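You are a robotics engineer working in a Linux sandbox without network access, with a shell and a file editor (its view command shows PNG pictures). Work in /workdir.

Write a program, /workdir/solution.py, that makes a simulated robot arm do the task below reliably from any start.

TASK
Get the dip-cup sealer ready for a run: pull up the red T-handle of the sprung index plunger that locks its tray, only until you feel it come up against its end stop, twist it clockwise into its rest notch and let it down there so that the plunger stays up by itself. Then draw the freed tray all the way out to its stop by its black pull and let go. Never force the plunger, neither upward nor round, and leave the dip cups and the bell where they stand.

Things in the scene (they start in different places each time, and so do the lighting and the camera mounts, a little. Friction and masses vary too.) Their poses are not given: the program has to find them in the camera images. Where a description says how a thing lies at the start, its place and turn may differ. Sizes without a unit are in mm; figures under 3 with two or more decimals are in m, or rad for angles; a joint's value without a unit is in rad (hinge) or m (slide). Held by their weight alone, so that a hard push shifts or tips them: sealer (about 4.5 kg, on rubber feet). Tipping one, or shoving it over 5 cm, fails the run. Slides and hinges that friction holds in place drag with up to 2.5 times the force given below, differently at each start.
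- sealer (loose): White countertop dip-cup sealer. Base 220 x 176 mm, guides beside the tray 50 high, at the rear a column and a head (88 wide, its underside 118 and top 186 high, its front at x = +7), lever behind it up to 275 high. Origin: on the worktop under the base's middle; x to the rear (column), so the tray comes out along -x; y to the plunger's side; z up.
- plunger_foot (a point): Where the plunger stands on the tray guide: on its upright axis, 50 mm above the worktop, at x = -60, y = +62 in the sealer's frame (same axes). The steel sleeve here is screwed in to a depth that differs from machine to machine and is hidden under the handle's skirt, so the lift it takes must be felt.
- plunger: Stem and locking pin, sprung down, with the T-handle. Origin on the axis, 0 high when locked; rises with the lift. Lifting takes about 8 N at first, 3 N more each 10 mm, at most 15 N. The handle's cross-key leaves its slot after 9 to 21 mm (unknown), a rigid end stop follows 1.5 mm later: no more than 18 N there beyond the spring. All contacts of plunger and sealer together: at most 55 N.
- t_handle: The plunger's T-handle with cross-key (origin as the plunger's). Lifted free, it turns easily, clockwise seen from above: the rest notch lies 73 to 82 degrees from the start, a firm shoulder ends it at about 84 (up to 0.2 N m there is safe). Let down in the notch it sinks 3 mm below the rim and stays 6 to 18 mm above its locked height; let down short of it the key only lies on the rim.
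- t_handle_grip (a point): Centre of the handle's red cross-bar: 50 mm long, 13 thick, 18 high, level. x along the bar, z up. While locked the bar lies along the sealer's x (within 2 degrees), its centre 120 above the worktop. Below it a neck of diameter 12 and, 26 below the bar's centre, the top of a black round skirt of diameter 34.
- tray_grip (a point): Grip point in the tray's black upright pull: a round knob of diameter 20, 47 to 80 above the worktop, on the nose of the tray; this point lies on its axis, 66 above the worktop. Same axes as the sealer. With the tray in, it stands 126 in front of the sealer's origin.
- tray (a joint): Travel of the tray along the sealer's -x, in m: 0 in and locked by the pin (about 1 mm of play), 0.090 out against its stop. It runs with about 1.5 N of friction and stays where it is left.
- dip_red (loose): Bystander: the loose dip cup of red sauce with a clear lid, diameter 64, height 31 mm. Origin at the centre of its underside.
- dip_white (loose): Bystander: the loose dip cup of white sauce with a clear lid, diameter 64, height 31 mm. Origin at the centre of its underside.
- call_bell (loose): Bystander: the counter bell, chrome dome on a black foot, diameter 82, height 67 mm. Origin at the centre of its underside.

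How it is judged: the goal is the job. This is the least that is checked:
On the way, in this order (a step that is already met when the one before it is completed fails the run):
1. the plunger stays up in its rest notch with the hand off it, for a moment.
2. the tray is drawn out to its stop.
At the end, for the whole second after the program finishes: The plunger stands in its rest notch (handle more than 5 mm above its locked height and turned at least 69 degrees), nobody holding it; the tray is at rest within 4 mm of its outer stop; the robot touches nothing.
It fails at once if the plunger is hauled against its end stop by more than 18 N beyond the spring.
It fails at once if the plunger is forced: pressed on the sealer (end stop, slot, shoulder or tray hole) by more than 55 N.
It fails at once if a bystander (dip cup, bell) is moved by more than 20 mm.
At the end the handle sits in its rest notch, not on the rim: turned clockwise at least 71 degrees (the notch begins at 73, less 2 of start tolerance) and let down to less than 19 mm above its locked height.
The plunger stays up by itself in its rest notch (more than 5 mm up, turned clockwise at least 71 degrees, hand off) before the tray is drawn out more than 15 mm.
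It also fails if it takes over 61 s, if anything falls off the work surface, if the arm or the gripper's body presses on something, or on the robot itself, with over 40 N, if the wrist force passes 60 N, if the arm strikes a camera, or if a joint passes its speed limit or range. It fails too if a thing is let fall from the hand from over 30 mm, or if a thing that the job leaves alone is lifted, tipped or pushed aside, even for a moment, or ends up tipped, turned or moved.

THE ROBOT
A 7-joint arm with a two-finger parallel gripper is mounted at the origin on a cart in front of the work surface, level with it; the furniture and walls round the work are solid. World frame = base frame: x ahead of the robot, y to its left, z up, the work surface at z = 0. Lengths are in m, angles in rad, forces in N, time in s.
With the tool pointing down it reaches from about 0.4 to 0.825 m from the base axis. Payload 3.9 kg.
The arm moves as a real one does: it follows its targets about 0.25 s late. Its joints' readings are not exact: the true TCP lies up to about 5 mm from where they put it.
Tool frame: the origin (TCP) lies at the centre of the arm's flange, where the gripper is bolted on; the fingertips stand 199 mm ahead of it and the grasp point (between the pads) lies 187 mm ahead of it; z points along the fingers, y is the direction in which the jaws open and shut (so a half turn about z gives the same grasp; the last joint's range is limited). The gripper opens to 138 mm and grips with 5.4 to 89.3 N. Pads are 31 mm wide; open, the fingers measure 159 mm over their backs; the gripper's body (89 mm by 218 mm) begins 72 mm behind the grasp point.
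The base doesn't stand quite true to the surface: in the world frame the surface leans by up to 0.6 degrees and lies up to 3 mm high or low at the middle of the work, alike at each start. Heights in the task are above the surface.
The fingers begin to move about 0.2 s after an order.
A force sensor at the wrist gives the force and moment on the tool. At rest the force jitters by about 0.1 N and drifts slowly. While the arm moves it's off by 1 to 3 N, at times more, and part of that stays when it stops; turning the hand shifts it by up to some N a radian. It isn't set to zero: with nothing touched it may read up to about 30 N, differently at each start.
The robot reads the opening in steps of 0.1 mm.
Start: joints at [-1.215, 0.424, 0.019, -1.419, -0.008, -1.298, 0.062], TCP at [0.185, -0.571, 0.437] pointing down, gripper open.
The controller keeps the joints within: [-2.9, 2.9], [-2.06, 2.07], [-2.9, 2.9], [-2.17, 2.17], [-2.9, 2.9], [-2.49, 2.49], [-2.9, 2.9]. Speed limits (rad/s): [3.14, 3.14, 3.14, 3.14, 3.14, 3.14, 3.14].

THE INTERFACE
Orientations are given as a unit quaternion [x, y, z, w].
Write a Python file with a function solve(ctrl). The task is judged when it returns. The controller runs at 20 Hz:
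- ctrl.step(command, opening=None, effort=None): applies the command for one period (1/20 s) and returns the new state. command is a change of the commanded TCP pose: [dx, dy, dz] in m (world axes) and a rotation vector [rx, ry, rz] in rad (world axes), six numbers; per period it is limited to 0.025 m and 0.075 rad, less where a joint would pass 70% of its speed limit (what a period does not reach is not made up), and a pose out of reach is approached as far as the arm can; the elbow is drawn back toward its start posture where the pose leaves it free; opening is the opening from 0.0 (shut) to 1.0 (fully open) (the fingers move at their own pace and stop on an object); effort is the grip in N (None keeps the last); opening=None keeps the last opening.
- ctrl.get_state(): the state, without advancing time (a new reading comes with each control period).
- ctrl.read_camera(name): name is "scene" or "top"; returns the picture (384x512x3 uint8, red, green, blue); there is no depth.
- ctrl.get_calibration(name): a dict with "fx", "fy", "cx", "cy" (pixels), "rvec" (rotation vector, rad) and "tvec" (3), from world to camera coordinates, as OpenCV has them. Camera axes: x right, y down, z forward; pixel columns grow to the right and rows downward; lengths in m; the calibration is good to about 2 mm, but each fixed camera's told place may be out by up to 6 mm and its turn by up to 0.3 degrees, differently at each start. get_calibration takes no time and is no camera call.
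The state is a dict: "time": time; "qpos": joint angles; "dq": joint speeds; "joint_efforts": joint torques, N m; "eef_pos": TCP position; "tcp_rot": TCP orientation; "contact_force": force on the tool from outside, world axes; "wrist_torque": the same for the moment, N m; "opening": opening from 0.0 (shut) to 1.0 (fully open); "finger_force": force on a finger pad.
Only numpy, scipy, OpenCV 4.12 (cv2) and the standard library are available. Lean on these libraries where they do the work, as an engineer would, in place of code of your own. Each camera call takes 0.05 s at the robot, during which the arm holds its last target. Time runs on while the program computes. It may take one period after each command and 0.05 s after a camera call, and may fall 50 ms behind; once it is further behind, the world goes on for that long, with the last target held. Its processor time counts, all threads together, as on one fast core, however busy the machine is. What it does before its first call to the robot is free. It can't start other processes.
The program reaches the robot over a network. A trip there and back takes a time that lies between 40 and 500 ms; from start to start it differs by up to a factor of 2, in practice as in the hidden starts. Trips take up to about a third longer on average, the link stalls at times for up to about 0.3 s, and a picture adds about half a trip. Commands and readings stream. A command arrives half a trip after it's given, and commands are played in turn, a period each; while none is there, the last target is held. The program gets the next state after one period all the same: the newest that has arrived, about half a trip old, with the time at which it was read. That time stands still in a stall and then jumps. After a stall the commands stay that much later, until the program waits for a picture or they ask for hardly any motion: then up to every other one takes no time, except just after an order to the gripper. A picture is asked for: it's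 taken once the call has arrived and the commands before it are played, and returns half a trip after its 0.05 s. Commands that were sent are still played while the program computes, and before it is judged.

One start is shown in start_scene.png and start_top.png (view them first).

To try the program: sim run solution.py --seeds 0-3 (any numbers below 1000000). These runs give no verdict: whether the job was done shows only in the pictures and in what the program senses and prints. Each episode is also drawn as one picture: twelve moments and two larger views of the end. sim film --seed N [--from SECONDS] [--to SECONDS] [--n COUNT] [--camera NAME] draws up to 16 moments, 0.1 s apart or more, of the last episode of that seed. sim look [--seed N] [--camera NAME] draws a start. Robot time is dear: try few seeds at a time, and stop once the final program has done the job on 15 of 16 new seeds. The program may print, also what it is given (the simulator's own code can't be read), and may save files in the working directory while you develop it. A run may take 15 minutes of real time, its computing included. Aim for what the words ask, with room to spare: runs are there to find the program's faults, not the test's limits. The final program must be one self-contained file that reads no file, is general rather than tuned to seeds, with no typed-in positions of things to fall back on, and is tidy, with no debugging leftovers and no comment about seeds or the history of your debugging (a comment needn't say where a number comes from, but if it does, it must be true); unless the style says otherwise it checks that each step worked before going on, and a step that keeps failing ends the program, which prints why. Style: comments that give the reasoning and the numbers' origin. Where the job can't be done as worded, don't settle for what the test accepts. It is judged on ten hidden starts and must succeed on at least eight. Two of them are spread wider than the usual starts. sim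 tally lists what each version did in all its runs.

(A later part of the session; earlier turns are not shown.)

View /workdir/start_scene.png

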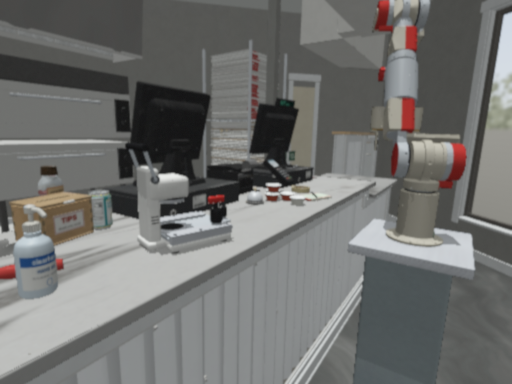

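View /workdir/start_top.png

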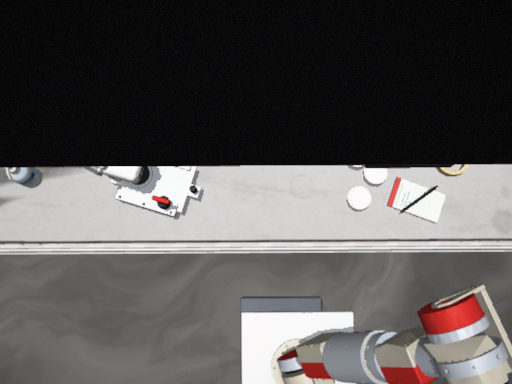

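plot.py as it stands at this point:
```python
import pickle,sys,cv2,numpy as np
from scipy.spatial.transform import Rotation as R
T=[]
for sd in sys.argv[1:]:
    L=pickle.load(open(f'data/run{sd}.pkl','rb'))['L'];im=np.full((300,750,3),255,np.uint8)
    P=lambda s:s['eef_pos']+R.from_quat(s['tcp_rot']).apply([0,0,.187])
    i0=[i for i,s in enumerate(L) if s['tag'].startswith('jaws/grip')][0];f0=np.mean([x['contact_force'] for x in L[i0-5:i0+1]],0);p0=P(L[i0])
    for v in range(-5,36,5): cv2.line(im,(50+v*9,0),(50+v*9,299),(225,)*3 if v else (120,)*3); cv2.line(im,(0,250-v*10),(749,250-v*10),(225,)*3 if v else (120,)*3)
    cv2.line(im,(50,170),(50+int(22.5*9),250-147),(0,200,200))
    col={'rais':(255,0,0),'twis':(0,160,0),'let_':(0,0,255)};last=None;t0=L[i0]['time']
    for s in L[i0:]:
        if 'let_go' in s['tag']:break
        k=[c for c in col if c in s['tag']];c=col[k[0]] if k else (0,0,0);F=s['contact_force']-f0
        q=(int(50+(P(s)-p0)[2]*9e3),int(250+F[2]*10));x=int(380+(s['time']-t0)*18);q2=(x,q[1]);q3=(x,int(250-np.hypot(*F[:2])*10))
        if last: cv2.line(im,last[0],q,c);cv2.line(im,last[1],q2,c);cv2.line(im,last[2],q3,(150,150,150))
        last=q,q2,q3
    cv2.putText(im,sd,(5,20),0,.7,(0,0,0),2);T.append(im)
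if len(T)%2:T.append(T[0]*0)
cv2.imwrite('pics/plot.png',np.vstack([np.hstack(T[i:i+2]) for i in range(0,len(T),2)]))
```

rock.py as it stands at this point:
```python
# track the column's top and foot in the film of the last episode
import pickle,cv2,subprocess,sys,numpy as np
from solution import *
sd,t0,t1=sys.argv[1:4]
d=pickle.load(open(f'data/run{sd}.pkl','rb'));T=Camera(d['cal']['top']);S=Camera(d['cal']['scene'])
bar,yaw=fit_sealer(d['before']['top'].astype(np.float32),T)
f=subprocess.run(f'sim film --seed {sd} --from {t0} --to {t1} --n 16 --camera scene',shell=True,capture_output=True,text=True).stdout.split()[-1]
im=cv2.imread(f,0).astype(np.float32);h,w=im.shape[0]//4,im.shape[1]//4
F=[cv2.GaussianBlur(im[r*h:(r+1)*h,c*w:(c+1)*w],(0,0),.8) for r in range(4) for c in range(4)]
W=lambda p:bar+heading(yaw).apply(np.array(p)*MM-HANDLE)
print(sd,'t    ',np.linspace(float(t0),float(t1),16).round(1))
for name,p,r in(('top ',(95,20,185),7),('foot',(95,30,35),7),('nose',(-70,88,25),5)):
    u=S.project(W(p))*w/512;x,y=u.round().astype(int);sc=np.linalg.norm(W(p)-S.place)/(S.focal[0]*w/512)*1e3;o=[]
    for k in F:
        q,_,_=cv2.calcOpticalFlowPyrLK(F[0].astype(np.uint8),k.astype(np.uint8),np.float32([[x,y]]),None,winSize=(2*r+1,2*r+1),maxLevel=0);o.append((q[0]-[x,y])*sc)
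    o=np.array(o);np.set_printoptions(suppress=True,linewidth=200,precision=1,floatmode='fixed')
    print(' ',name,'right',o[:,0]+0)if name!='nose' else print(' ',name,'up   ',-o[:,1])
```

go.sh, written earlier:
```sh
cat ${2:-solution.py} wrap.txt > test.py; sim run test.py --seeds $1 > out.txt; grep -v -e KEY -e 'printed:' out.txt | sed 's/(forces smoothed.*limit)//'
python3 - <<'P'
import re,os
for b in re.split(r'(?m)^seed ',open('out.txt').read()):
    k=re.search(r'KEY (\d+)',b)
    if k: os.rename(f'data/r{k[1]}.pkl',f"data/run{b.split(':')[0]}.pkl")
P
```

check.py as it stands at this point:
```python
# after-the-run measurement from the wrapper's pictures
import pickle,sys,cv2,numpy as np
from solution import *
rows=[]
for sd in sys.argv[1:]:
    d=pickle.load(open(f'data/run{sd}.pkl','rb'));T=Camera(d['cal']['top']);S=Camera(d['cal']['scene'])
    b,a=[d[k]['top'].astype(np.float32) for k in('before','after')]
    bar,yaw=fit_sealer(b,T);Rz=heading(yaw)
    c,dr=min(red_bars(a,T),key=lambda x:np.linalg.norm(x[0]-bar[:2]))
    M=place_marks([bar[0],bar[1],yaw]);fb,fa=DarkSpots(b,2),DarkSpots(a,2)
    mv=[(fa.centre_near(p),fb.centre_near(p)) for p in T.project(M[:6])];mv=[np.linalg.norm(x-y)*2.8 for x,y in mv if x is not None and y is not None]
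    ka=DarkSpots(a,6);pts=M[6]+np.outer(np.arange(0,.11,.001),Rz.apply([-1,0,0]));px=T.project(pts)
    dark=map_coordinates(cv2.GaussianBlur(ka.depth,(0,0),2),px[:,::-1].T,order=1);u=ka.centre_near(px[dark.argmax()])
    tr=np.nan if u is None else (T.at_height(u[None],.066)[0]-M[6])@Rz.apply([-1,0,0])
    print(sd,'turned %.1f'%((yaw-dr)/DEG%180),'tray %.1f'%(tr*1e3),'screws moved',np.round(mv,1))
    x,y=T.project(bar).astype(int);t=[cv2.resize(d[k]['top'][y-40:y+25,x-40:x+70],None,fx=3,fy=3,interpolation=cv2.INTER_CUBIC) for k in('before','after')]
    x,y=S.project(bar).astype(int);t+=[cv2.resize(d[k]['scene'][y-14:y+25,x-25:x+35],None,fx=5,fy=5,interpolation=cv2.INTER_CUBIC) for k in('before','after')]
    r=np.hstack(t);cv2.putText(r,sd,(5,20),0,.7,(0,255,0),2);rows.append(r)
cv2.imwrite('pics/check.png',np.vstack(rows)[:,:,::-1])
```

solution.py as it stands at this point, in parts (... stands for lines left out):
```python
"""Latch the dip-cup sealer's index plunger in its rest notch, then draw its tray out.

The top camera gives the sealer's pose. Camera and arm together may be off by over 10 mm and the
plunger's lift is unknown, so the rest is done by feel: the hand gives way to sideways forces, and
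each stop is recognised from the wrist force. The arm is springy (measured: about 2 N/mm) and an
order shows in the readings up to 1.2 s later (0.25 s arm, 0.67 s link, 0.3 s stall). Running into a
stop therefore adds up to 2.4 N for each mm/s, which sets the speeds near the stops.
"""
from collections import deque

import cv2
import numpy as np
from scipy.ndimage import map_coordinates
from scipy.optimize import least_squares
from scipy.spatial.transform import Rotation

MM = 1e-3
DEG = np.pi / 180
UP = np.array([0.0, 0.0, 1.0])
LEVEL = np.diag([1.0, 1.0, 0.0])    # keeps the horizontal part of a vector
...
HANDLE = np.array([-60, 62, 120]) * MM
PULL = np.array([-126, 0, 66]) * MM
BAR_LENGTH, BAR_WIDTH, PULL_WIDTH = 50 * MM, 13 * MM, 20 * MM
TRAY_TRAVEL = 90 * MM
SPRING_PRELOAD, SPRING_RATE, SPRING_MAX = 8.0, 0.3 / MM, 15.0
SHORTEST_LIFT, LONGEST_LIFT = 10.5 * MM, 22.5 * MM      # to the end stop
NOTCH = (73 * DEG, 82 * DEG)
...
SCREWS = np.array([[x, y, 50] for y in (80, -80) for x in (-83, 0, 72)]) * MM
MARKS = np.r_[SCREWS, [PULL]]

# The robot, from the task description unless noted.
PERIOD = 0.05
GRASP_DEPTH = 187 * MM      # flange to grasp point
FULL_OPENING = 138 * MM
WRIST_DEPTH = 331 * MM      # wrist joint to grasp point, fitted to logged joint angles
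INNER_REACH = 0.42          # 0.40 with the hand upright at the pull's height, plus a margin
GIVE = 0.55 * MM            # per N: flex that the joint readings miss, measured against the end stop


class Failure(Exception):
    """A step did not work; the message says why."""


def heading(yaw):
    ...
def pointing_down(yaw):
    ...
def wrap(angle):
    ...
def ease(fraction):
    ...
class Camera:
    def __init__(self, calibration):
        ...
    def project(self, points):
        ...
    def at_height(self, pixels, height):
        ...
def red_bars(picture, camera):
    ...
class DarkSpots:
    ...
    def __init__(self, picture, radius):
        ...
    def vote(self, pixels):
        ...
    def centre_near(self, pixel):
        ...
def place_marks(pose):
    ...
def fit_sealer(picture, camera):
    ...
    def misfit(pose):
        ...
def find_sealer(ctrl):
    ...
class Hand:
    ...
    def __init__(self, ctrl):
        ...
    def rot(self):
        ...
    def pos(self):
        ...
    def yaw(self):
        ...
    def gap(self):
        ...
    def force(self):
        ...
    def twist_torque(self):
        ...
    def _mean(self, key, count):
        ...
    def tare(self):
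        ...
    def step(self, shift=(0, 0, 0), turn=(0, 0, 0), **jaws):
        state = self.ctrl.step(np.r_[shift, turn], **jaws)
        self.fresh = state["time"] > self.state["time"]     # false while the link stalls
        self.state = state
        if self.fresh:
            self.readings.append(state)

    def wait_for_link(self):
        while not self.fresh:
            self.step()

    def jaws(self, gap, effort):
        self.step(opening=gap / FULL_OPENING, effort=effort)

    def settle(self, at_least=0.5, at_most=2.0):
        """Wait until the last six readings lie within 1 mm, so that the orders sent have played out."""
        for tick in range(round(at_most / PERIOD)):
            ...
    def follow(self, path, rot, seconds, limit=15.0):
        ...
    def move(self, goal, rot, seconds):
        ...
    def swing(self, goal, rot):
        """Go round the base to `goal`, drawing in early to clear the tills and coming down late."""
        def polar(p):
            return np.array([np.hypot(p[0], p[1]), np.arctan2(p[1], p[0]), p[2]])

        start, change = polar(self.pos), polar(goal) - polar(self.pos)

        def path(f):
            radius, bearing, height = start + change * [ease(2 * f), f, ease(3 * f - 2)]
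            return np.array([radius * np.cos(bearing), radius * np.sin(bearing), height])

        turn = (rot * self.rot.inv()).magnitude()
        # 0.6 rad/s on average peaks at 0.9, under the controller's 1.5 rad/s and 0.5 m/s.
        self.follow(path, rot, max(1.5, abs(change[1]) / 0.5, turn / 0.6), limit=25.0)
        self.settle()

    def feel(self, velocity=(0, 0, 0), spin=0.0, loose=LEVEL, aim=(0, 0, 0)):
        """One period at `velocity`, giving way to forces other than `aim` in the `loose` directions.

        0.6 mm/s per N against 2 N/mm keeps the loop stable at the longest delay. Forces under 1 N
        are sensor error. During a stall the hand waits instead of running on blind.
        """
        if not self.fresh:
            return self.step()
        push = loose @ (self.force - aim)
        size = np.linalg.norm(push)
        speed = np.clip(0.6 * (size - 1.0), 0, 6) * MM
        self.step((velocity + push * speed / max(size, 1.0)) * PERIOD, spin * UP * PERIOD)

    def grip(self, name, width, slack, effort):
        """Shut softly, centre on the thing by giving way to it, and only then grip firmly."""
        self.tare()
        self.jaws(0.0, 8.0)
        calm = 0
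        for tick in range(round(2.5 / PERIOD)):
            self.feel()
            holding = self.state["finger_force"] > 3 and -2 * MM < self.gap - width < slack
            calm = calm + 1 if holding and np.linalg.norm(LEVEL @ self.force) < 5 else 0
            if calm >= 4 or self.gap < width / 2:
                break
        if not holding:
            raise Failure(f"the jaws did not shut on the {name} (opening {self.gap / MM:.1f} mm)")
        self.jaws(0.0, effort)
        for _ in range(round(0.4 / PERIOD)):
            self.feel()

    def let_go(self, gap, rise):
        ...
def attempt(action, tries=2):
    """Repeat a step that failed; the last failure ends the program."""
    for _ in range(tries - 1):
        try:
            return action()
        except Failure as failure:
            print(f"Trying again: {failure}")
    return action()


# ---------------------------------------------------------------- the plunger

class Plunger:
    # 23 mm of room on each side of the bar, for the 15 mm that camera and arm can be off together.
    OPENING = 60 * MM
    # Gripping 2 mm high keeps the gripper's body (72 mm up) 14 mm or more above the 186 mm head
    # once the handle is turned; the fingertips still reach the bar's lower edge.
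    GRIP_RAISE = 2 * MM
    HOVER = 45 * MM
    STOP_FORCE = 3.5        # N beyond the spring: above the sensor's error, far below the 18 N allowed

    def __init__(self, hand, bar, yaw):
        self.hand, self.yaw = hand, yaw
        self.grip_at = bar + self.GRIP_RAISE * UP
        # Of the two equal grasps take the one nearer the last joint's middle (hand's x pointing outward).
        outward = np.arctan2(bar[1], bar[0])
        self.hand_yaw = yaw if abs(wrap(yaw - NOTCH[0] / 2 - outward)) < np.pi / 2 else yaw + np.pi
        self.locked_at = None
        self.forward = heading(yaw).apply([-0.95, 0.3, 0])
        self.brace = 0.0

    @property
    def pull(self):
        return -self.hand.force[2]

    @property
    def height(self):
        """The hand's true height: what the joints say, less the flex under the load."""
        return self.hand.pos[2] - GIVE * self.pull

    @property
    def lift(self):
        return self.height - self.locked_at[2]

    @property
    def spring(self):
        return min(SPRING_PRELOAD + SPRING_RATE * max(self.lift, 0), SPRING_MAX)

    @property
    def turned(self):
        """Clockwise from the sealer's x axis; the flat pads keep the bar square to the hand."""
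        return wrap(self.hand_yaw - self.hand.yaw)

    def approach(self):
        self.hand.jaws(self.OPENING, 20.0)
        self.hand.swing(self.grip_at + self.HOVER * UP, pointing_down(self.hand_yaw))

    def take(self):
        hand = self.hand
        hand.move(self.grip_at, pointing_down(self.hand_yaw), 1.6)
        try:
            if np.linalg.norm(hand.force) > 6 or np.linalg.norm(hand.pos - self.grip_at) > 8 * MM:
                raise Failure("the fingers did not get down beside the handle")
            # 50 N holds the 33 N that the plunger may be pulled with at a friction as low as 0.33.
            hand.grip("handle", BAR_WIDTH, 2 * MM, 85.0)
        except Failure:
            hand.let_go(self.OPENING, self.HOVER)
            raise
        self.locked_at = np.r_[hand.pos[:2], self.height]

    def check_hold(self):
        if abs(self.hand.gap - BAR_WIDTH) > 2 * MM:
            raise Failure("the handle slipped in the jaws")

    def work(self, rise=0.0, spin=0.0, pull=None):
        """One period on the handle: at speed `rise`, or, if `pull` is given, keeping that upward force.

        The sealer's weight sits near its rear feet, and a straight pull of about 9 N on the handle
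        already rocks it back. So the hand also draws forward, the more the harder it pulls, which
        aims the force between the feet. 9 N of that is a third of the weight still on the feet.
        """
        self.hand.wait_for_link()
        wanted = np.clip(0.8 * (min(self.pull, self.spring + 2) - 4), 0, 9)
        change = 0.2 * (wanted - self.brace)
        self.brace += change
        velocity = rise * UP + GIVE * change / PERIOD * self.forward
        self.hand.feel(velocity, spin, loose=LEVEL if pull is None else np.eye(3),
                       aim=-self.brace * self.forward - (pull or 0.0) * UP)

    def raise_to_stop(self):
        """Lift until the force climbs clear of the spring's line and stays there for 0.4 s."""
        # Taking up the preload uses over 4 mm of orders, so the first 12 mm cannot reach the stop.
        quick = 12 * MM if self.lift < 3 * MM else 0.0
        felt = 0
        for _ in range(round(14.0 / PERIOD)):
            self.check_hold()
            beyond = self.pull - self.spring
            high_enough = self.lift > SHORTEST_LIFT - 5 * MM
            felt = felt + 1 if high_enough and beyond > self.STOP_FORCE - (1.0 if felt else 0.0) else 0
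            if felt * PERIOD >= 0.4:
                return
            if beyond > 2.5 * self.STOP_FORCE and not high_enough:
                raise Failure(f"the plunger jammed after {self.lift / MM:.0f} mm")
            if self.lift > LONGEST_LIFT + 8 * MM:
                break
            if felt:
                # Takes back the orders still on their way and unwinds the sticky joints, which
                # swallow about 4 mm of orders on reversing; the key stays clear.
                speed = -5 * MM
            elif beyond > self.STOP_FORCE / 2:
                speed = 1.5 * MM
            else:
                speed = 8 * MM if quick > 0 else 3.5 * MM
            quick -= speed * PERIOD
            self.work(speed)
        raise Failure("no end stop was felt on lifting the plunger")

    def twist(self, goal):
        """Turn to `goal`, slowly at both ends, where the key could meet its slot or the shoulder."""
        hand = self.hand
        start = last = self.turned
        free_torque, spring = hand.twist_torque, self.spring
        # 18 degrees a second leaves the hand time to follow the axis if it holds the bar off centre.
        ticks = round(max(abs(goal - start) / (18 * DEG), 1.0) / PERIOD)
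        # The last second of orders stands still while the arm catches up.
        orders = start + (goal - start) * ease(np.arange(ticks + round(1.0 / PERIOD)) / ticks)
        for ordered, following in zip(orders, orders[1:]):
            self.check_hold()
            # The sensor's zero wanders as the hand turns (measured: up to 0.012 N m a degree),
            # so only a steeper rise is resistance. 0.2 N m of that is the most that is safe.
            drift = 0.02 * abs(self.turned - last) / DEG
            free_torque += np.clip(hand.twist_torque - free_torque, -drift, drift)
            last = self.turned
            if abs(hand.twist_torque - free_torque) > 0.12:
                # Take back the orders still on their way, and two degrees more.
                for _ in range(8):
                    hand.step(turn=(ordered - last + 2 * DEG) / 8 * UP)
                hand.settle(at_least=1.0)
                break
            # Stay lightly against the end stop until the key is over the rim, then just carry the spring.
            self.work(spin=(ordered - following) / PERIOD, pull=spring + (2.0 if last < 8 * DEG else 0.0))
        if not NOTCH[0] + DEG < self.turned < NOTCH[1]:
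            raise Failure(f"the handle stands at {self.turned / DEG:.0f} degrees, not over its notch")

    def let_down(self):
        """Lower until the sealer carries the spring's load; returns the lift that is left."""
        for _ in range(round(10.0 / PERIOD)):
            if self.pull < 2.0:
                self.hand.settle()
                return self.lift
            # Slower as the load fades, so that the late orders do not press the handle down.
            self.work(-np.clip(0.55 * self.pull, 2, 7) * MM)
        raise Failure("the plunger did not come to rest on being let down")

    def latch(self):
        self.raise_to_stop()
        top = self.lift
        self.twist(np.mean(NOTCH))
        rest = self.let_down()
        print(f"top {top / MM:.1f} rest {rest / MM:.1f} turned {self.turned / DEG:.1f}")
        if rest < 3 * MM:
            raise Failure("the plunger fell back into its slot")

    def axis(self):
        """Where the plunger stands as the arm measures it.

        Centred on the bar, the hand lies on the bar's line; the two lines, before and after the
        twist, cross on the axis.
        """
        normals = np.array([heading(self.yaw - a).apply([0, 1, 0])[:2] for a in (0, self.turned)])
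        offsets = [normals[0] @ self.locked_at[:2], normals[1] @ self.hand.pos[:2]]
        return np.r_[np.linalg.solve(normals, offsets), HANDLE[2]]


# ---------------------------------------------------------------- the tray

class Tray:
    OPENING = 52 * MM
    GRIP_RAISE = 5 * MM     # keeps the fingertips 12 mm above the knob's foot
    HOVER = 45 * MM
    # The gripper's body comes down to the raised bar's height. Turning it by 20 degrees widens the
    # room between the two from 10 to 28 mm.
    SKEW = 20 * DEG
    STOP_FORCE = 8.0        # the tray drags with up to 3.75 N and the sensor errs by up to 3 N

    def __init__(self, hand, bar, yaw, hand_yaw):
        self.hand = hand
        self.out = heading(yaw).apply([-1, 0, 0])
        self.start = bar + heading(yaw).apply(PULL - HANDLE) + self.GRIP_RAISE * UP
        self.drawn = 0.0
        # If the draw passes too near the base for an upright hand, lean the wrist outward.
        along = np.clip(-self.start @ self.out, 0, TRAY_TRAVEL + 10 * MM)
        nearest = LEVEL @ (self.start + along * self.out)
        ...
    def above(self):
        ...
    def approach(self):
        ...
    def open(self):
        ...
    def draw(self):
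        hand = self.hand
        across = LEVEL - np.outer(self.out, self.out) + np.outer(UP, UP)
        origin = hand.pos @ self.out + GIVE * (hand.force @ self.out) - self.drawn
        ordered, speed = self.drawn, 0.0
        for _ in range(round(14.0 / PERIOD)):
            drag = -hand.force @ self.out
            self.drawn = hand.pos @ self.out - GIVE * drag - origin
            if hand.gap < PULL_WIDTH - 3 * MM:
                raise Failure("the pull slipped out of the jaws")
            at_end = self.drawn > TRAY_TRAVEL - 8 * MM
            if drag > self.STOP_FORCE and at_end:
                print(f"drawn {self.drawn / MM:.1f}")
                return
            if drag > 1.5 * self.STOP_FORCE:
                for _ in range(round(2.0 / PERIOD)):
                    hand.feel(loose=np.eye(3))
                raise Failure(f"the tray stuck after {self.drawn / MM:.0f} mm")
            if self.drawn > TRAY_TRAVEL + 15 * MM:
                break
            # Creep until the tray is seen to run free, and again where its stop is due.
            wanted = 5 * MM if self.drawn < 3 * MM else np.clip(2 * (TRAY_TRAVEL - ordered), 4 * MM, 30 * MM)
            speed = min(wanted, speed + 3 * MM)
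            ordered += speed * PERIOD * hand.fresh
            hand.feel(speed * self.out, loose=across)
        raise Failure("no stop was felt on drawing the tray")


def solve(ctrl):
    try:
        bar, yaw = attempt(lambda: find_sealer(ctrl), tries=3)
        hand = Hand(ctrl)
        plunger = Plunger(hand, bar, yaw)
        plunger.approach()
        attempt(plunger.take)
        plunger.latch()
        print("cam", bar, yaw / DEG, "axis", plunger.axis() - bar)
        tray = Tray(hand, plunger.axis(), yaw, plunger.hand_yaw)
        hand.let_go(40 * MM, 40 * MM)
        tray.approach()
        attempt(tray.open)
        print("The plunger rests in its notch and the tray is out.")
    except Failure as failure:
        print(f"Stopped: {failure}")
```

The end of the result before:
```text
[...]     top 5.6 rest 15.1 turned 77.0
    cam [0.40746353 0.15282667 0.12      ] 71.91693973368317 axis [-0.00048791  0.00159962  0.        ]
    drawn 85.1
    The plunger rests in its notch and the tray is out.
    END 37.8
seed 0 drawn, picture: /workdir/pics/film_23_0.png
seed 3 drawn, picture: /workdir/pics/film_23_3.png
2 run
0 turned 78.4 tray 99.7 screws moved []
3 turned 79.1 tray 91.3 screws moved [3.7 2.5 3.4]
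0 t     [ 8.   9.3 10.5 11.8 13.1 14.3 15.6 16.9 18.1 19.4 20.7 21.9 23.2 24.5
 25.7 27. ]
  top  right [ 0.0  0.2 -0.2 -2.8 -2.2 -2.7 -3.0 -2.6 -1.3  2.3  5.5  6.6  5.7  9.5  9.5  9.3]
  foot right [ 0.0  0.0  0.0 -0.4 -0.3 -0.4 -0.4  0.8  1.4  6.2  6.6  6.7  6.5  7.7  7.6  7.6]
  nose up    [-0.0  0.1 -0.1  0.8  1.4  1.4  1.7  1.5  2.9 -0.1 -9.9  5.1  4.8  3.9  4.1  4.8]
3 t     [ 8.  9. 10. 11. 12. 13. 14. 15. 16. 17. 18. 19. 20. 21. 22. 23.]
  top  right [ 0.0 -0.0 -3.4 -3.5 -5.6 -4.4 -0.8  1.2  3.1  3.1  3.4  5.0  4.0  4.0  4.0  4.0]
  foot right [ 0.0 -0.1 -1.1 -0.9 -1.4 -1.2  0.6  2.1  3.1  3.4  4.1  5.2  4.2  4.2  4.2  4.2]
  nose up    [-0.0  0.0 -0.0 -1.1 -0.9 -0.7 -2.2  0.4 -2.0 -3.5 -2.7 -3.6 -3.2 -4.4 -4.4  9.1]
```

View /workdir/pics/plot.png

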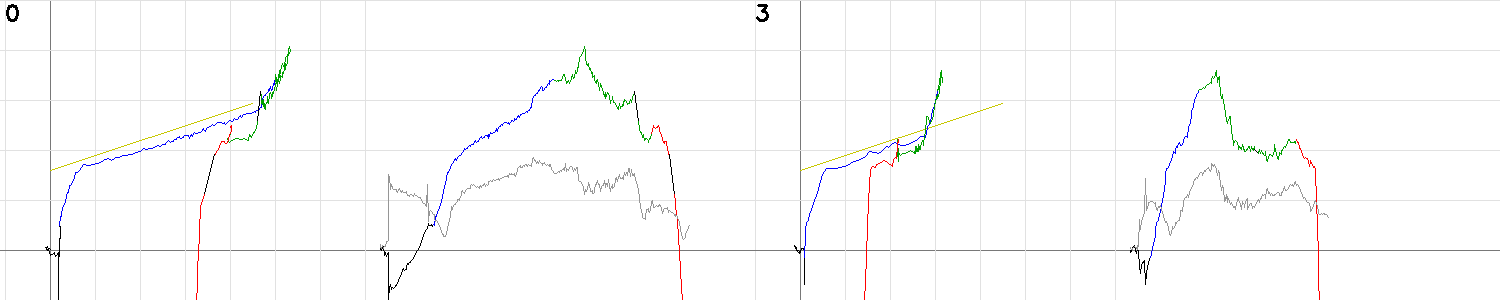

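```bash
cd /workdir; python3 - <<'E'
s=open('solution.py').read()
def rep(a,b):
    global s
    assert s.count(a)==1,a
    s=s.replace(a,b)
rep("GIVE = 0.55 * MM ","GIVE = 0.2 * MM ")
rep("[-0.95, 0.3, 0]","[-0.92, 0.39, 0]")
rep("np.clip(0.8 * (min(self.pull, self.spring + 2) - 4), 0, 9)","np.clip(0.6 * (self.pull - 4), 0, 5.5)")
rep("GIVE * change / PERIOD","0.5 * MM * change / PERIOD")
rep("SHORTEST_LIFT - 5 * MM","SHORTEST_LIFT - 3 * MM")
rep('''            high_enough =''','''            if beyond < 1.0:
                self.top = self.lift
            high_enough =''')
rep("        self.brace = 0.0\n","        self.brace = 0.0\n        self.top = 0.0\n")
a=s.index("    def let_down(");b=s.index("    def axis(")
s=s[:a]+'''    def let_down(self):
        """Lower until the sealer carries most of the spring's load."""
        for _ in range(round(10.0 / PERIOD)):
            relief = self.spring - self.pull
            if self.pull < self.spring / 2:
                # The landing is hard, so take back the orders that are still on their way.
                for _ in range(4):
                    self.work(3 * MM)
                return self.hand.settle(at_least=0.4)
            self.work(-3 * MM if relief < 3 else -1.5 * MM)
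        raise Failure("the plunger did not come to rest on being let down")

    def latch(self):
        self.raise_to_stop()
        self.twist(np.mean(NOTCH))
        self.let_down()
        print(f"top {self.top / MM:.1f} rest {self.lift / MM:.1f} turned {self.turned / DEG:.1f} pull {self.pull:.1f}")
        if self.lift < 3 * MM:
            raise Failure("the plunger fell back into its slot")

'''+s[b:]
open('solution.py','w').write(s)
E
sed -i "s/'step','feel','hold_up'/'step','feel','work','wait_for_link'/" wrap.txt
bash go.sh 0-3; python3 check.py 0 1 2 3; python3 plot.py 0 1 2 3; for s in 0 1 2 3; do python3 rock.py $s 8 27|grep -v nose; done
```

View /workdir/pics/plot.png

```text
seed 0: ran (55.85 s)
  peaks : {'wrist_N': 23.31, 'joint_speed': 0.35}
    top 20.8 rest 16.3 turned 77.5 pull -1.7
    cam [0.44260194 0.3433136  0.12      ] 60.04017981743222 axis [-0.00682063 -0.00214082  0.        ]
    drawn 88.6
    The plunger rests in its notch and the tray is out.
    END 48.7
seed 1: ran (50.7 s)
  peaks : {'wrist_N': 25.57, 'joint_speed': 0.35}
    top 16.3 rest 9.1 turned 78.5 pull 3.4
    cam [0.41656035 0.31725582 0.12      ] 78.96326717270395 axis [ 0.00132719 -0.01002845  0.        ]
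    drawn 85.3
    The plunger rests in its notch and the tray is out.
    END 43.6
seed 2: ran (52.53 s)
  peaks : {'wrist_N': 24.41, 'joint_speed': 0.36}
    top 18.1 rest 14.3 turned 78.0 pull -9.2
    cam [0.46037183 0.27434299 0.12      ] 61.829434009901114 axis [-0.00602244 -0.00180105  0.        ]
    drawn 89.1
    The plunger rests in its notch and the tray is out.
    END 45.8
seed 3: ran (46.6 s)
  peaks : {'wrist_N': 22.05, 'joint_speed': 0.38}
    top 11.5 rest 8.2 turned 77.2 pull -9.5
    cam [0.40746353 0.15282667 0.12      ] 71.91693973368317 axis [-0.00029531  0.00218947  0.        ]
    drawn 87.5
    The plunger rests in its notch and the tray is out.
    END 39.6
seed 0 drawn, picture: /workdir/pics/film_27_0.png
seed 1 drawn, picture: /workdir/pics/film_27_1.png
seed 2 drawn, picture: /workdir/pics/film_27_2.png
seed 3 drawn, picture: /workdir/pics/film_27_3.png
4 run
0 turned 78.0 tray 99.6 screws moved []
1 turned 80.9 tray 91.2 screws moved [4.5 4.1 3.5]
2 turned 78.3 tray 91.1 screws moved [3.3 2.9 3.2]
3 turned 79.4 tray 91.6 screws moved [3.7 2.5 3.4]
0 t     [ 8.   9.3 10.5 11.8 13.1 14.3 15.6 16.9 18.1 19.4 20.7 21.9 23.2 24.5
 25.7 27. ]
  top  right [ 0.0  0.2 -0.2 -2.8 -3.1 -3.5 -3.5 -4.9 -4.5 -3.9 -1.2  0.7 -0.3 -1.9  2.1  3.4]
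  foot right [ 0.0  0.0  0.0 -0.4 -0.4 -0.4 -0.5 -0.9  0.7  0.9  3.5  4.8  4.8  3.5  5.4  5.4]
1 t     [ 8.   9.3 10.5 11.8 13.1 14.3 15.6 16.9 18.1 19.4 20.7 21.9 23.2 24.5
 25.7 27. ]
  top  right [  0.0  -1.6  -4.5  -4.9  -5.4  -6.4  -7.9 -10.3  -7.7  -6.8  -3.3  -0.7   2.4   4.6   5.7   5.7]
  foot right [ 0.0 -0.1 -0.8 -0.8 -1.2 -1.3 -1.9 -2.4 -1.9 -1.6  2.7  3.4  3.9  4.6  4.4  4.4]
2 t     [ 8.   9.3 10.5 11.8 13.1 14.3 15.6 16.9 18.1 19.4 20.7 21.9 23.2 24.5
 25.7 27. ]
  top  right [ 0.0 -0.1 -0.0 -3.2 -4.0 -4.2 -5.4 -7.1 -6.9 -4.2 -3.6 -4.7 -0.7  1.0  2.2  2.2]
  foot right [ 0.0 -0.0  0.0 -0.8 -0.9 -1.0 -1.6 -1.2 -0.2  0.4  0.6  0.3  1.4  1.4  1.6  1.6]
3 t     [ 8.   9.3 10.5 11.8 13.1 14.3 15.6 16.9 18.1 19.4 20.7 21.9 23.2 24.5
 25.7 27. ]
  top  right [ 0.0 -0.1 -3.7 -6.2 -6.6 -2.6  1.4  2.0  1.5  3.3  4.7  4.3  4.5  4.3  4.4  4.4]
  foot right [ 0.0 -0.1 -1.1 -2.0 -3.0 -0.1  2.2  3.1  3.1  3.8  5.2  5.1  5.0  5.1  5.1  5.1]
```

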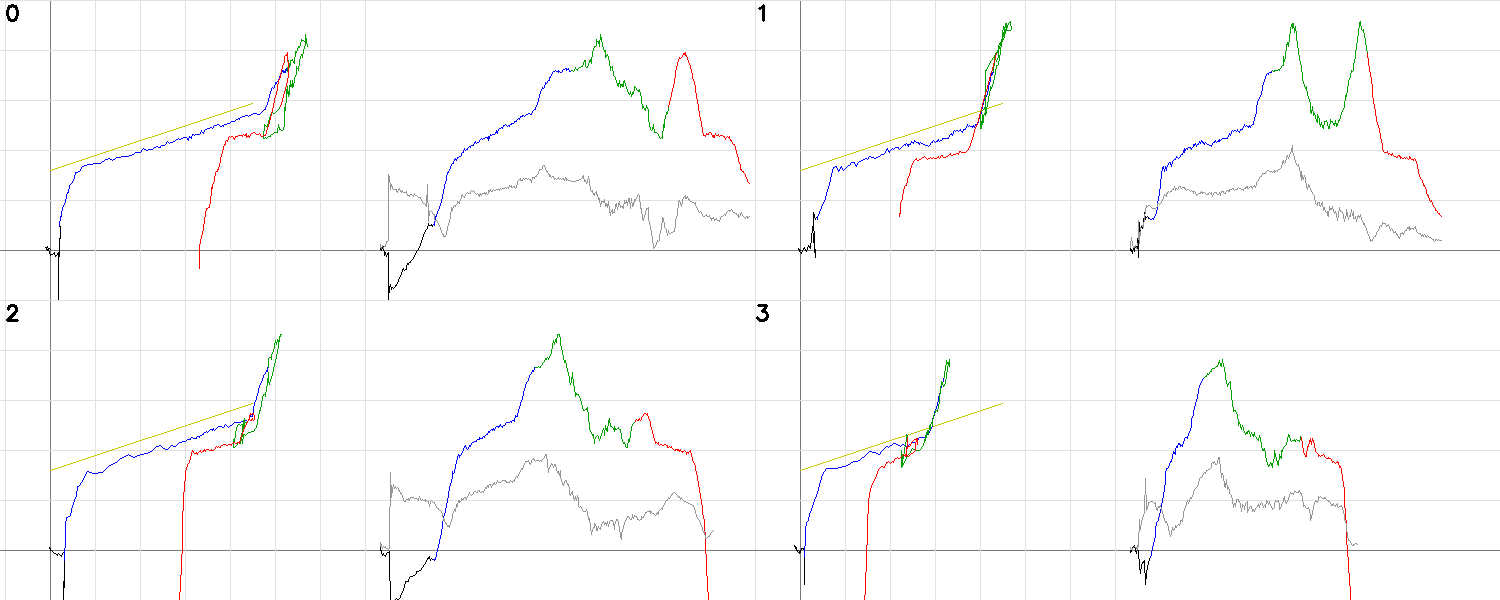

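```bash
cd /workdir; cp solution.py v3.py; python3 - <<'E'
s=open('solution.py').read()
def rep(a,b):
    global s
    assert s.count(a)==1,a
    s=s.replace(a,b)
a=s.index('The top camera gives');b=s.index('"""\nfrom collections')
s=s[:a]+'''The top camera gives the sealer's pose. Camera and arm together may be off by over 10 mm and the
plunger's lift is unknown, so the rest is done by feel: the hand gives way to sideways forces, and
each stop is recognised from the wrist force. The force climbs by about 2 N/mm at the stops
(measured) and an order shows in the readings up to 1.2 s later (0.25 s arm, 0.67 s link, 0.3 s
stall). Running into a stop thus adds up to 2.4 N for each mm/s, so stops are met at 4 mm/s or less.
'''+s[b:]
rep("# per N: flex that the joint readings miss, measured against the end stop","# per N: flex that the joint readings miss, measured lifting the plunger")
rep("# 0.6 rad/s on average peaks at 0.9, under the controller's 1.5 rad/s and 0.5 m/s.","# Easing peaks at 1.5 times these mean rates: within the controller's 0.5 m/s and 1.5 rad/s.")
rep('''        0.6 mm/s per N against 2 N/mm keeps the loop stable at the longest delay. Forces under 1 N
        are sensor error. During a stall the hand waits instead of running on blind.
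        """
        if not self.fresh:
            return self.step()
''','''        0.6 mm/s per N against 2 N/mm keeps the loop stable at the longest delay. Forces under 1 N
        are sensor error. During a stall the hand waits instead of running on blind.
        """
        while not self.fresh:
            self.step()
''')
rep('''    def wait_for_link(self):
        while not self.fresh:
            self.step()

''','')
rep("for tick in range(round(2.5 / PERIOD)):","for _ in range(round(2.5 / PERIOD)):")
rep("ordered += speed * PERIOD * hand.fresh","ordered += speed * PERIOD")
a=s.index("class Plunger:");b=s.index("    def axis(")
s=s[:a]+'''class Plunger:
    # 23 mm of room on each side of the bar, for the 18 mm that camera and arm can be off together.
    OPENING = 60 * MM
    # Gripping 2 mm high keeps the gripper's body (72 mm up) 14 mm or more above the 186 mm head
    # once the handle is turned; the fingertips still reach the bar's lower edge.
    GRIP_RAISE = 2 * MM
    HOVER = 45 * MM
    STOP_FORCE = 3.5        # N beyond the spring: above the sensor's error, far below the 18 N allowed

    def __init__(self, hand, bar, yaw):
        self.hand, self.yaw = hand, yaw
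        self.grip_at = bar + self.GRIP_RAISE * UP
        # Of the two equal grasps take the one nearer the last joint's middle (hand's x pointing outward).
        outward = np.arctan2(bar[1], bar[0])
        self.hand_yaw = yaw if abs(wrap(yaw - NOTCH[0] / 2 - outward)) < np.pi / 2 else yaw + np.pi
        self.forward = heading(yaw).apply([-0.92, 0.39, 0])     # from the column toward the plunger
        self.brace = 0.0        # N with which the hand draws the handle that way
        self.locked_at = None   # the hand's place on the locked handle
        self.top = 0.0          # the lift at the end stop

    @property
    def pull(self):
        return -self.hand.force[2]

    @property
    def height(self):
        """The hand's true height: what the joints say, less the flex under the pull."""
        return self.hand.pos[2] - GIVE * max(self.pull, 0)

    @property
    def lift(self):
        return self.height - self.locked_at[2]

    @property
    def spring(self):
        return min(SPRING_PRELOAD + SPRING_RATE * max(self.lift, 0), SPRING_MAX)

    @property
    def turned(self):
        """Clockwise from the sealer's x axis; the flat pads keep the bar square to the hand."""
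        return wrap(self.hand_yaw - self.hand.yaw)

    def approach(self):
        self.hand.jaws(self.OPENING, 20.0)
        self.hand.swing(self.grip_at + self.HOVER * UP, pointing_down(self.hand_yaw))

    def take(self):
        hand = self.hand
        hand.move(self.grip_at, pointing_down(self.hand_yaw), 1.6)
        try:
            if np.linalg.norm(hand.force) > 6 or np.linalg.norm(hand.pos - self.grip_at) > 8 * MM:
                raise Failure("the fingers did not get down beside the handle")
            # Nearly the full grip: the pads must carry the spring and help to keep the sealer level.
            hand.grip("handle", BAR_WIDTH, 2 * MM, 85.0)
        except Failure:
            hand.let_go(self.OPENING, self.HOVER)
            raise
        self.locked_at = np.r_[hand.pos[:2], self.height]

    def work(self, rise=0.0, spin=0.0, pull=None):
        """One period on the handle, rising at `rise` and, if `pull` is given, seeking that upward force.

        A straight pull of about 9 N on the handle already rocks the sealer back on its rear feet,
        and a level one of about 8 N then slides it (both measured). So the hand draws forward as
        it lifts, which aims the force nearer to the middle of the feet, but with 5.5 N at most.
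        """
        if abs(self.hand.gap - BAR_WIDTH) > 2 * MM:
            raise Failure("the handle slipped in the jaws")
        change = 0.2 * (np.clip(0.6 * (self.pull - 4), 0, 5.5) - self.brace)
        self.brace += change
        # Giving way alone would build that force too late, so it is also ordered outright, at 2 N/mm.
        velocity = rise * UP + 0.5 * MM * change / PERIOD * self.forward
        self.hand.feel(velocity, spin, loose=LEVEL if pull is None else np.eye(3),
                       aim=-self.brace * self.forward - (pull or 0.0) * UP)

    def raise_to_stop(self):
        """Lift until the force climbs clear of the spring's line and stays there for 0.4 s."""
        # With the arm's flex under the spring, the first 12 mm of orders cannot reach the stop.
        quick = 12 * MM if self.lift < 3 * MM else 0.0
        felt = 0
        for _ in range(round(14.0 / PERIOD)):
            beyond = self.pull - self.spring
            if beyond < 1.0:
                self.top = self.lift
            high_enough = self.lift > SHORTEST_LIFT - 3 * MM
            felt = felt + 1 if high_enough and beyond > self.STOP_FORCE - (1.0 if felt else 0.0) else 0
            if felt * PERIOD >= 0.4:
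                return
            if beyond > 2.5 * self.STOP_FORCE and not high_enough:
                raise Failure(f"the plunger jammed after {self.lift / MM:.0f} mm")
            if self.lift > LONGEST_LIFT + 8 * MM:
                break
            if felt:
                # Takes back the orders still on their way and unwinds the sticky joints, which
                # swallow about 4 mm of orders on reversing, so the key stays clear.
                speed = -5 * MM
            elif beyond > self.STOP_FORCE / 2:
                speed = 1.5 * MM
            else:
                speed = 8 * MM if quick > 0 else 3.5 * MM
            quick -= speed * PERIOD
            self.work(speed)
        raise Failure("no end stop was felt on lifting the plunger")

    def twist(self, goal):
        """Turn to `goal`, slowly at both ends, where the key could meet its slot or the shoulder."""
        hand = self.hand
        start = last = self.turned
        free_torque, spring = hand.twist_torque, self.spring
        # 18 degrees a second leaves the hand time to follow the axis if it holds the bar off centre.
        ticks = round(max(abs(goal - start) / (18 * DEG), 1.0) / PERIOD)
        # The orders end with up to 1.2 s of standing still, for the arm to catch up.
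        orders = start + (goal - start) * ease(np.arange(ticks + round(1.2 / PERIOD)) / ticks)
        for ordered, following in zip(orders, orders[1:]):
            # The sensor's zero wanders as the hand turns (measured: about 0.01 N m a degree),
            # so only a steeper rise is resistance. 0.2 N m of that is the most that is safe.
            drift = 0.02 * abs(self.turned - last) / DEG
            free_torque += np.clip(hand.twist_torque - free_torque, -drift, drift)
            last = self.turned
            if abs(hand.twist_torque - free_torque) > 0.12:
                # Take back the orders still on their way, and two degrees more.
                for _ in range(8):
                    hand.step(turn=(ordered - last + 2 * DEG) / 8 * UP)
                hand.settle(at_least=1.0)
                break
            if abs(last - goal) < 1.5 * DEG:
                break
            # Setting off, the arm's joints reverse one by one and raise the hand by about 2 mm
            # (measured), which is ordered away here. Once the key is over the rim the hand only
            # carries the spring, so that such wobbles do not haul at the end stop.
            sink = 2 * MM * np.diff(np.clip([ordered, following], 1 * DEG, 7 * DEG))[0] / (6 * DEG)
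            self.work(-sink / PERIOD, (ordered - following) / PERIOD,
                      pull=spring + (2.0 if last < 4 * DEG else -1.5))
        if not NOTCH[0] + DEG < self.turned < NOTCH[1]:
            raise Failure(f"the handle stands at {self.turned / DEG:.0f} degrees, not over its notch")

    def let_down(self):
        """Lower until the sealer carries most of the spring's load."""
        for _ in range(round(12.0 / PERIOD)):
            if self.pull < 0.55 * self.spring:
                # The landing is hard, so take back the orders that are still on their way.
                for _ in range(4):
                    self.work(3 * MM)
                return self.hand.settle(at_least=0.4)
            landing_due = self.top - 7 * MM < self.lift < self.top - 1 * MM
            self.work(-2 * MM if landing_due else -3.5 * MM)
        raise Failure("the plunger did not come to rest on being let down")

    def latch(self, goal):
        self.raise_to_stop()
        self.twist(goal)
        self.let_down()
        if self.lift < 3 * MM:
            raise Failure("the plunger went back into its slot")
        # From the end stop the key sinks 4.5 mm into the notch, but only 1.5 mm onto the rim.
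        if self.top - self.lift < 2.5 * MM:
            raise Failure("the key did not sink into its notch")
        print(f"Plunger: end stop at {self.top / MM:.1f} mm, turned {self.turned / DEG:.1f} degrees, "
              f"at rest {self.lift / MM:.1f} mm up.")

    def park(self):
        """Latch the plunger and take the hand off it; returns where the bar stood locked."""
        # Aim at the notch's middle; a second try goes a little further round.
        goals = iter(np.mean(NOTCH) + np.array([0, 2]) * DEG)
        try:
            attempt(lambda: self.latch(next(goals)))
            return self.axis()
        except Failure:
            with suppress(Failure):     # rather than let the spring snap it down
                self.let_down()
            raise
        finally:
            self.hand.let_go(40 * MM, 40 * MM)

'''+s[b:]
rep("from collections import deque\n","from collections import deque\nfrom contextlib import suppress\n")
rep("STOP_FORCE = 8.0        # the tray drags with up to 3.75 N and the sensor errs by up to 3 N",
    "STOP_FORCE = 4.0        # N above the running drag: more than the sensor's error of up to 3 N\n    JAM_FORCE = 12.0        # three times the most that the tray drags with")
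rep("ordered, speed = self.drawn, 0.0","ordered, speed, running = self.drawn, 0.0, []")
rep('''            at_end = self.drawn > TRAY_TRAVEL - 8 * MM
            if drag > self.STOP_FORCE and at_end:
                print(f"drawn {self.drawn / MM:.1f}")
                return
            if drag > 1.5 * self.STOP_FORCE:
''','''            # The hand's travel tells the tray's only to within about 5 mm, so the stop must be felt.
            if self.drawn < TRAY_TRAVEL - 8 * MM:
                running.append(drag)
            elif drag > max(np.median(running or [0.0]), 2.0) + self.STOP_FORCE:
                print(f"Tray: stop felt after {self.drawn / MM:.1f} mm.")
                return
            if drag > self.JAM_FORCE:
''')
a=s.index("        plunger.approach()");b=s.index("        attempt(tray.open)")
s=s[:a]+'''        attempt(plunger.approach)
        attempt(plunger.take)
        tray = Tray(hand, plunger.park(), yaw, plunger.hand_yaw)
        attempt(tray.approach)
'''+s[b:]
open('solution.py','w').write(s)

s=open('check.py').read()
a=s.index("    M=place_marks");b=s.index("    x,y=T.project(bar)")
s=s[:a]+'''    M=place_marks([bar[0],bar[1],yaw]);fb,fa=DarkSpots(b,2),DarkSpots(a,2)
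    sh=np.stack(np.meshgrid(np.arange(-15,15.1)*MM,np.arange(-15,15.1)*MM,np.arange(-4,4.1,.5)*DEG),-1).reshape(-1,3)+[bar[0],bar[1],yaw]
    px=T.project(place_marks(sh));g=sh[sum(fa.vote(px[:,k]) for k in range(6)).argmax()]
    sp=[(k,fa.centre_near(p)) for k,p in enumerate(T.project(place_marks(g))[:6])];sp=[x for x in sp if x[1] is not None]
    g=least_squares(lambda p:np.concatenate([T.project(place_marks(p))[k]-u for k,u in sp]+[(p-g)*10]),g,x_scale=[MM,MM,DEG]).x
    M2=place_marks(g);o=heading(g[2]).apply([-1,0,0])
    ka=DarkSpots(a,6);pts=M2[6]+np.outer(np.arange(0,.11,.001),o);px=T.project(pts)
    dark=map_coordinates(cv2.GaussianBlur(ka.depth,(0,0),2),px[:,::-1].T,order=1);u=ka.centre_near(px[dark.argmax()])
    tr=np.nan if u is None else (T.at_height(u[None],.068)[0]-M2[6])@o
    L=d['L'];i0=[i for i,s in enumerate(L) if s['tag'].startswith('jaws/grip')][0];f0=np.mean([x['contact_force'] for x in L[i0-5:i0+1]],0)
    F=lambda t:np.array([f0[2]-s['contact_force'][2] for s in L if t in s['tag'].split('/')[0]]);up=np.r_[F('raise'),F('twist'),F('let_down')]
    print(sd,'turned %.1f'%((g[2]-dr)/DEG%180),'tray %.1f'%(tr*1e3),'sealer moved %.1f mm %.1f deg (%d screws)'%(np.linalg.norm(g[:2]-bar[:2])*1e3,(g[2]-yaw)/DEG,len(sp)),'pull max %.1f min %.1f'%(up.max(),min(up.min(),F('settle')[0]*0+min(f0[2]-s['contact_force'][2] for s in L if 'let_down' in s['tag']))),'r %.3f yaw %.0f'%(np.hypot(*bar[:2]),yaw/DEG))
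'''+s[b:]
open('check.py','w').write(s)
E
python3 check.py 0 1 2 3; bash go.sh 1,9,11,13; python3 check.py 1 9 11 13; python3 plot.py 1 9 11 13
```

View /workdir/pics/plot.png

View /workdir/pics/check.png

```text
0 turned 79.0 tray 94.6 sealer moved 6.4 mm 0.9 deg (3 screws) pull max 21.5 min -1.9 r 0.560 yaw 60
1 turned 82.1 tray 89.4 sealer moved 3.5 mm 1.2 deg (3 screws) pull max 22.9 min 3.1 r 0.524 yaw 79
2 turned 79.1 tray 89.5 sealer moved 2.8 mm 0.9 deg (3 screws) pull max 21.6 min -9.3 r 0.536 yaw 62
3 turned 80.0 tray 89.0 sealer moved 3.1 mm 0.6 deg (3 screws) pull max 19.1 min -9.6 r 0.435 yaw 72
seed 1: ran (50.78 s)
  peaks : {'wrist_N': 24.27, 'joint_speed': 0.35}
    Plunger: end stop at 16.3 mm, turned 78.4 degrees, at rest 9.6 mm up.
    Tray: stop felt after 85.3 mm.
    The plunger rests in its notch and the tray is out.
    END 43.5
seed 9: ran (49.18 s)
  peaks : {'wrist_N': 23.77, 'joint_speed': 0.38}
    Plunger: end stop at 19.1 mm, turned 78.1 degrees, at rest 14.7 mm up.
    Tray: stop felt after 89.4 mm.
    The plunger rests in its notch and the tray is out.
    END 42.0
seed 11: ran (50.18 s)
  peaks : {'wrist_N': 23.28, 'joint_speed': 0.36}
    Plunger: end stop at 14.4 mm, turned 77.5 degrees, at rest 7.6 mm up.
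    Tray: stop felt after 83.9 mm.
    The plunger rests in its notch and the tray is out.
    END 43.3
seed 13: ran (50.39 s)
  peaks : {'wrist_N': 22.69, 'joint_speed': 0.34}
    Plunger: end stop at 12.2 mm, turned 77.5 degrees, at rest 7.0 mm up.
    Tray: stop felt after 89.0 mm.
    The plunger rests in its notch and the tray is out.
    END 43.5
seed 1 drawn, picture: /workdir/pics/film_31_1.png
seed 9 drawn, picture: /workdir/pics/film_31_9.png
seed 11 drawn, picture: /workdir/pics/film_31_11.png
seed 13 drawn, picture: /workdir/pics/film_31_13.png
4 run
1 turned 81.6 tray 89.0 sealer moved 3.1 mm 0.9 deg (3 screws) pull max 20.8 min -0.1 r 0.524 yaw 79
9 turned 78.4 tray 91.1 sealer moved 0.7 mm -0.3 deg (6 screws) pull max 20.4 min -5.1 r 0.428 yaw 75
11 turned 82.6 tray 89.6 sealer moved 4.1 mm -0.1 deg (4 screws) pull max 19.9 min 1.2 r 0.494 yaw 61
13 turned 78.4 tray 91.1 sealer moved 1.3 mm 0.6 deg (2 screws) pull max 20.1 min -3.7 r 0.616 yaw 65
```

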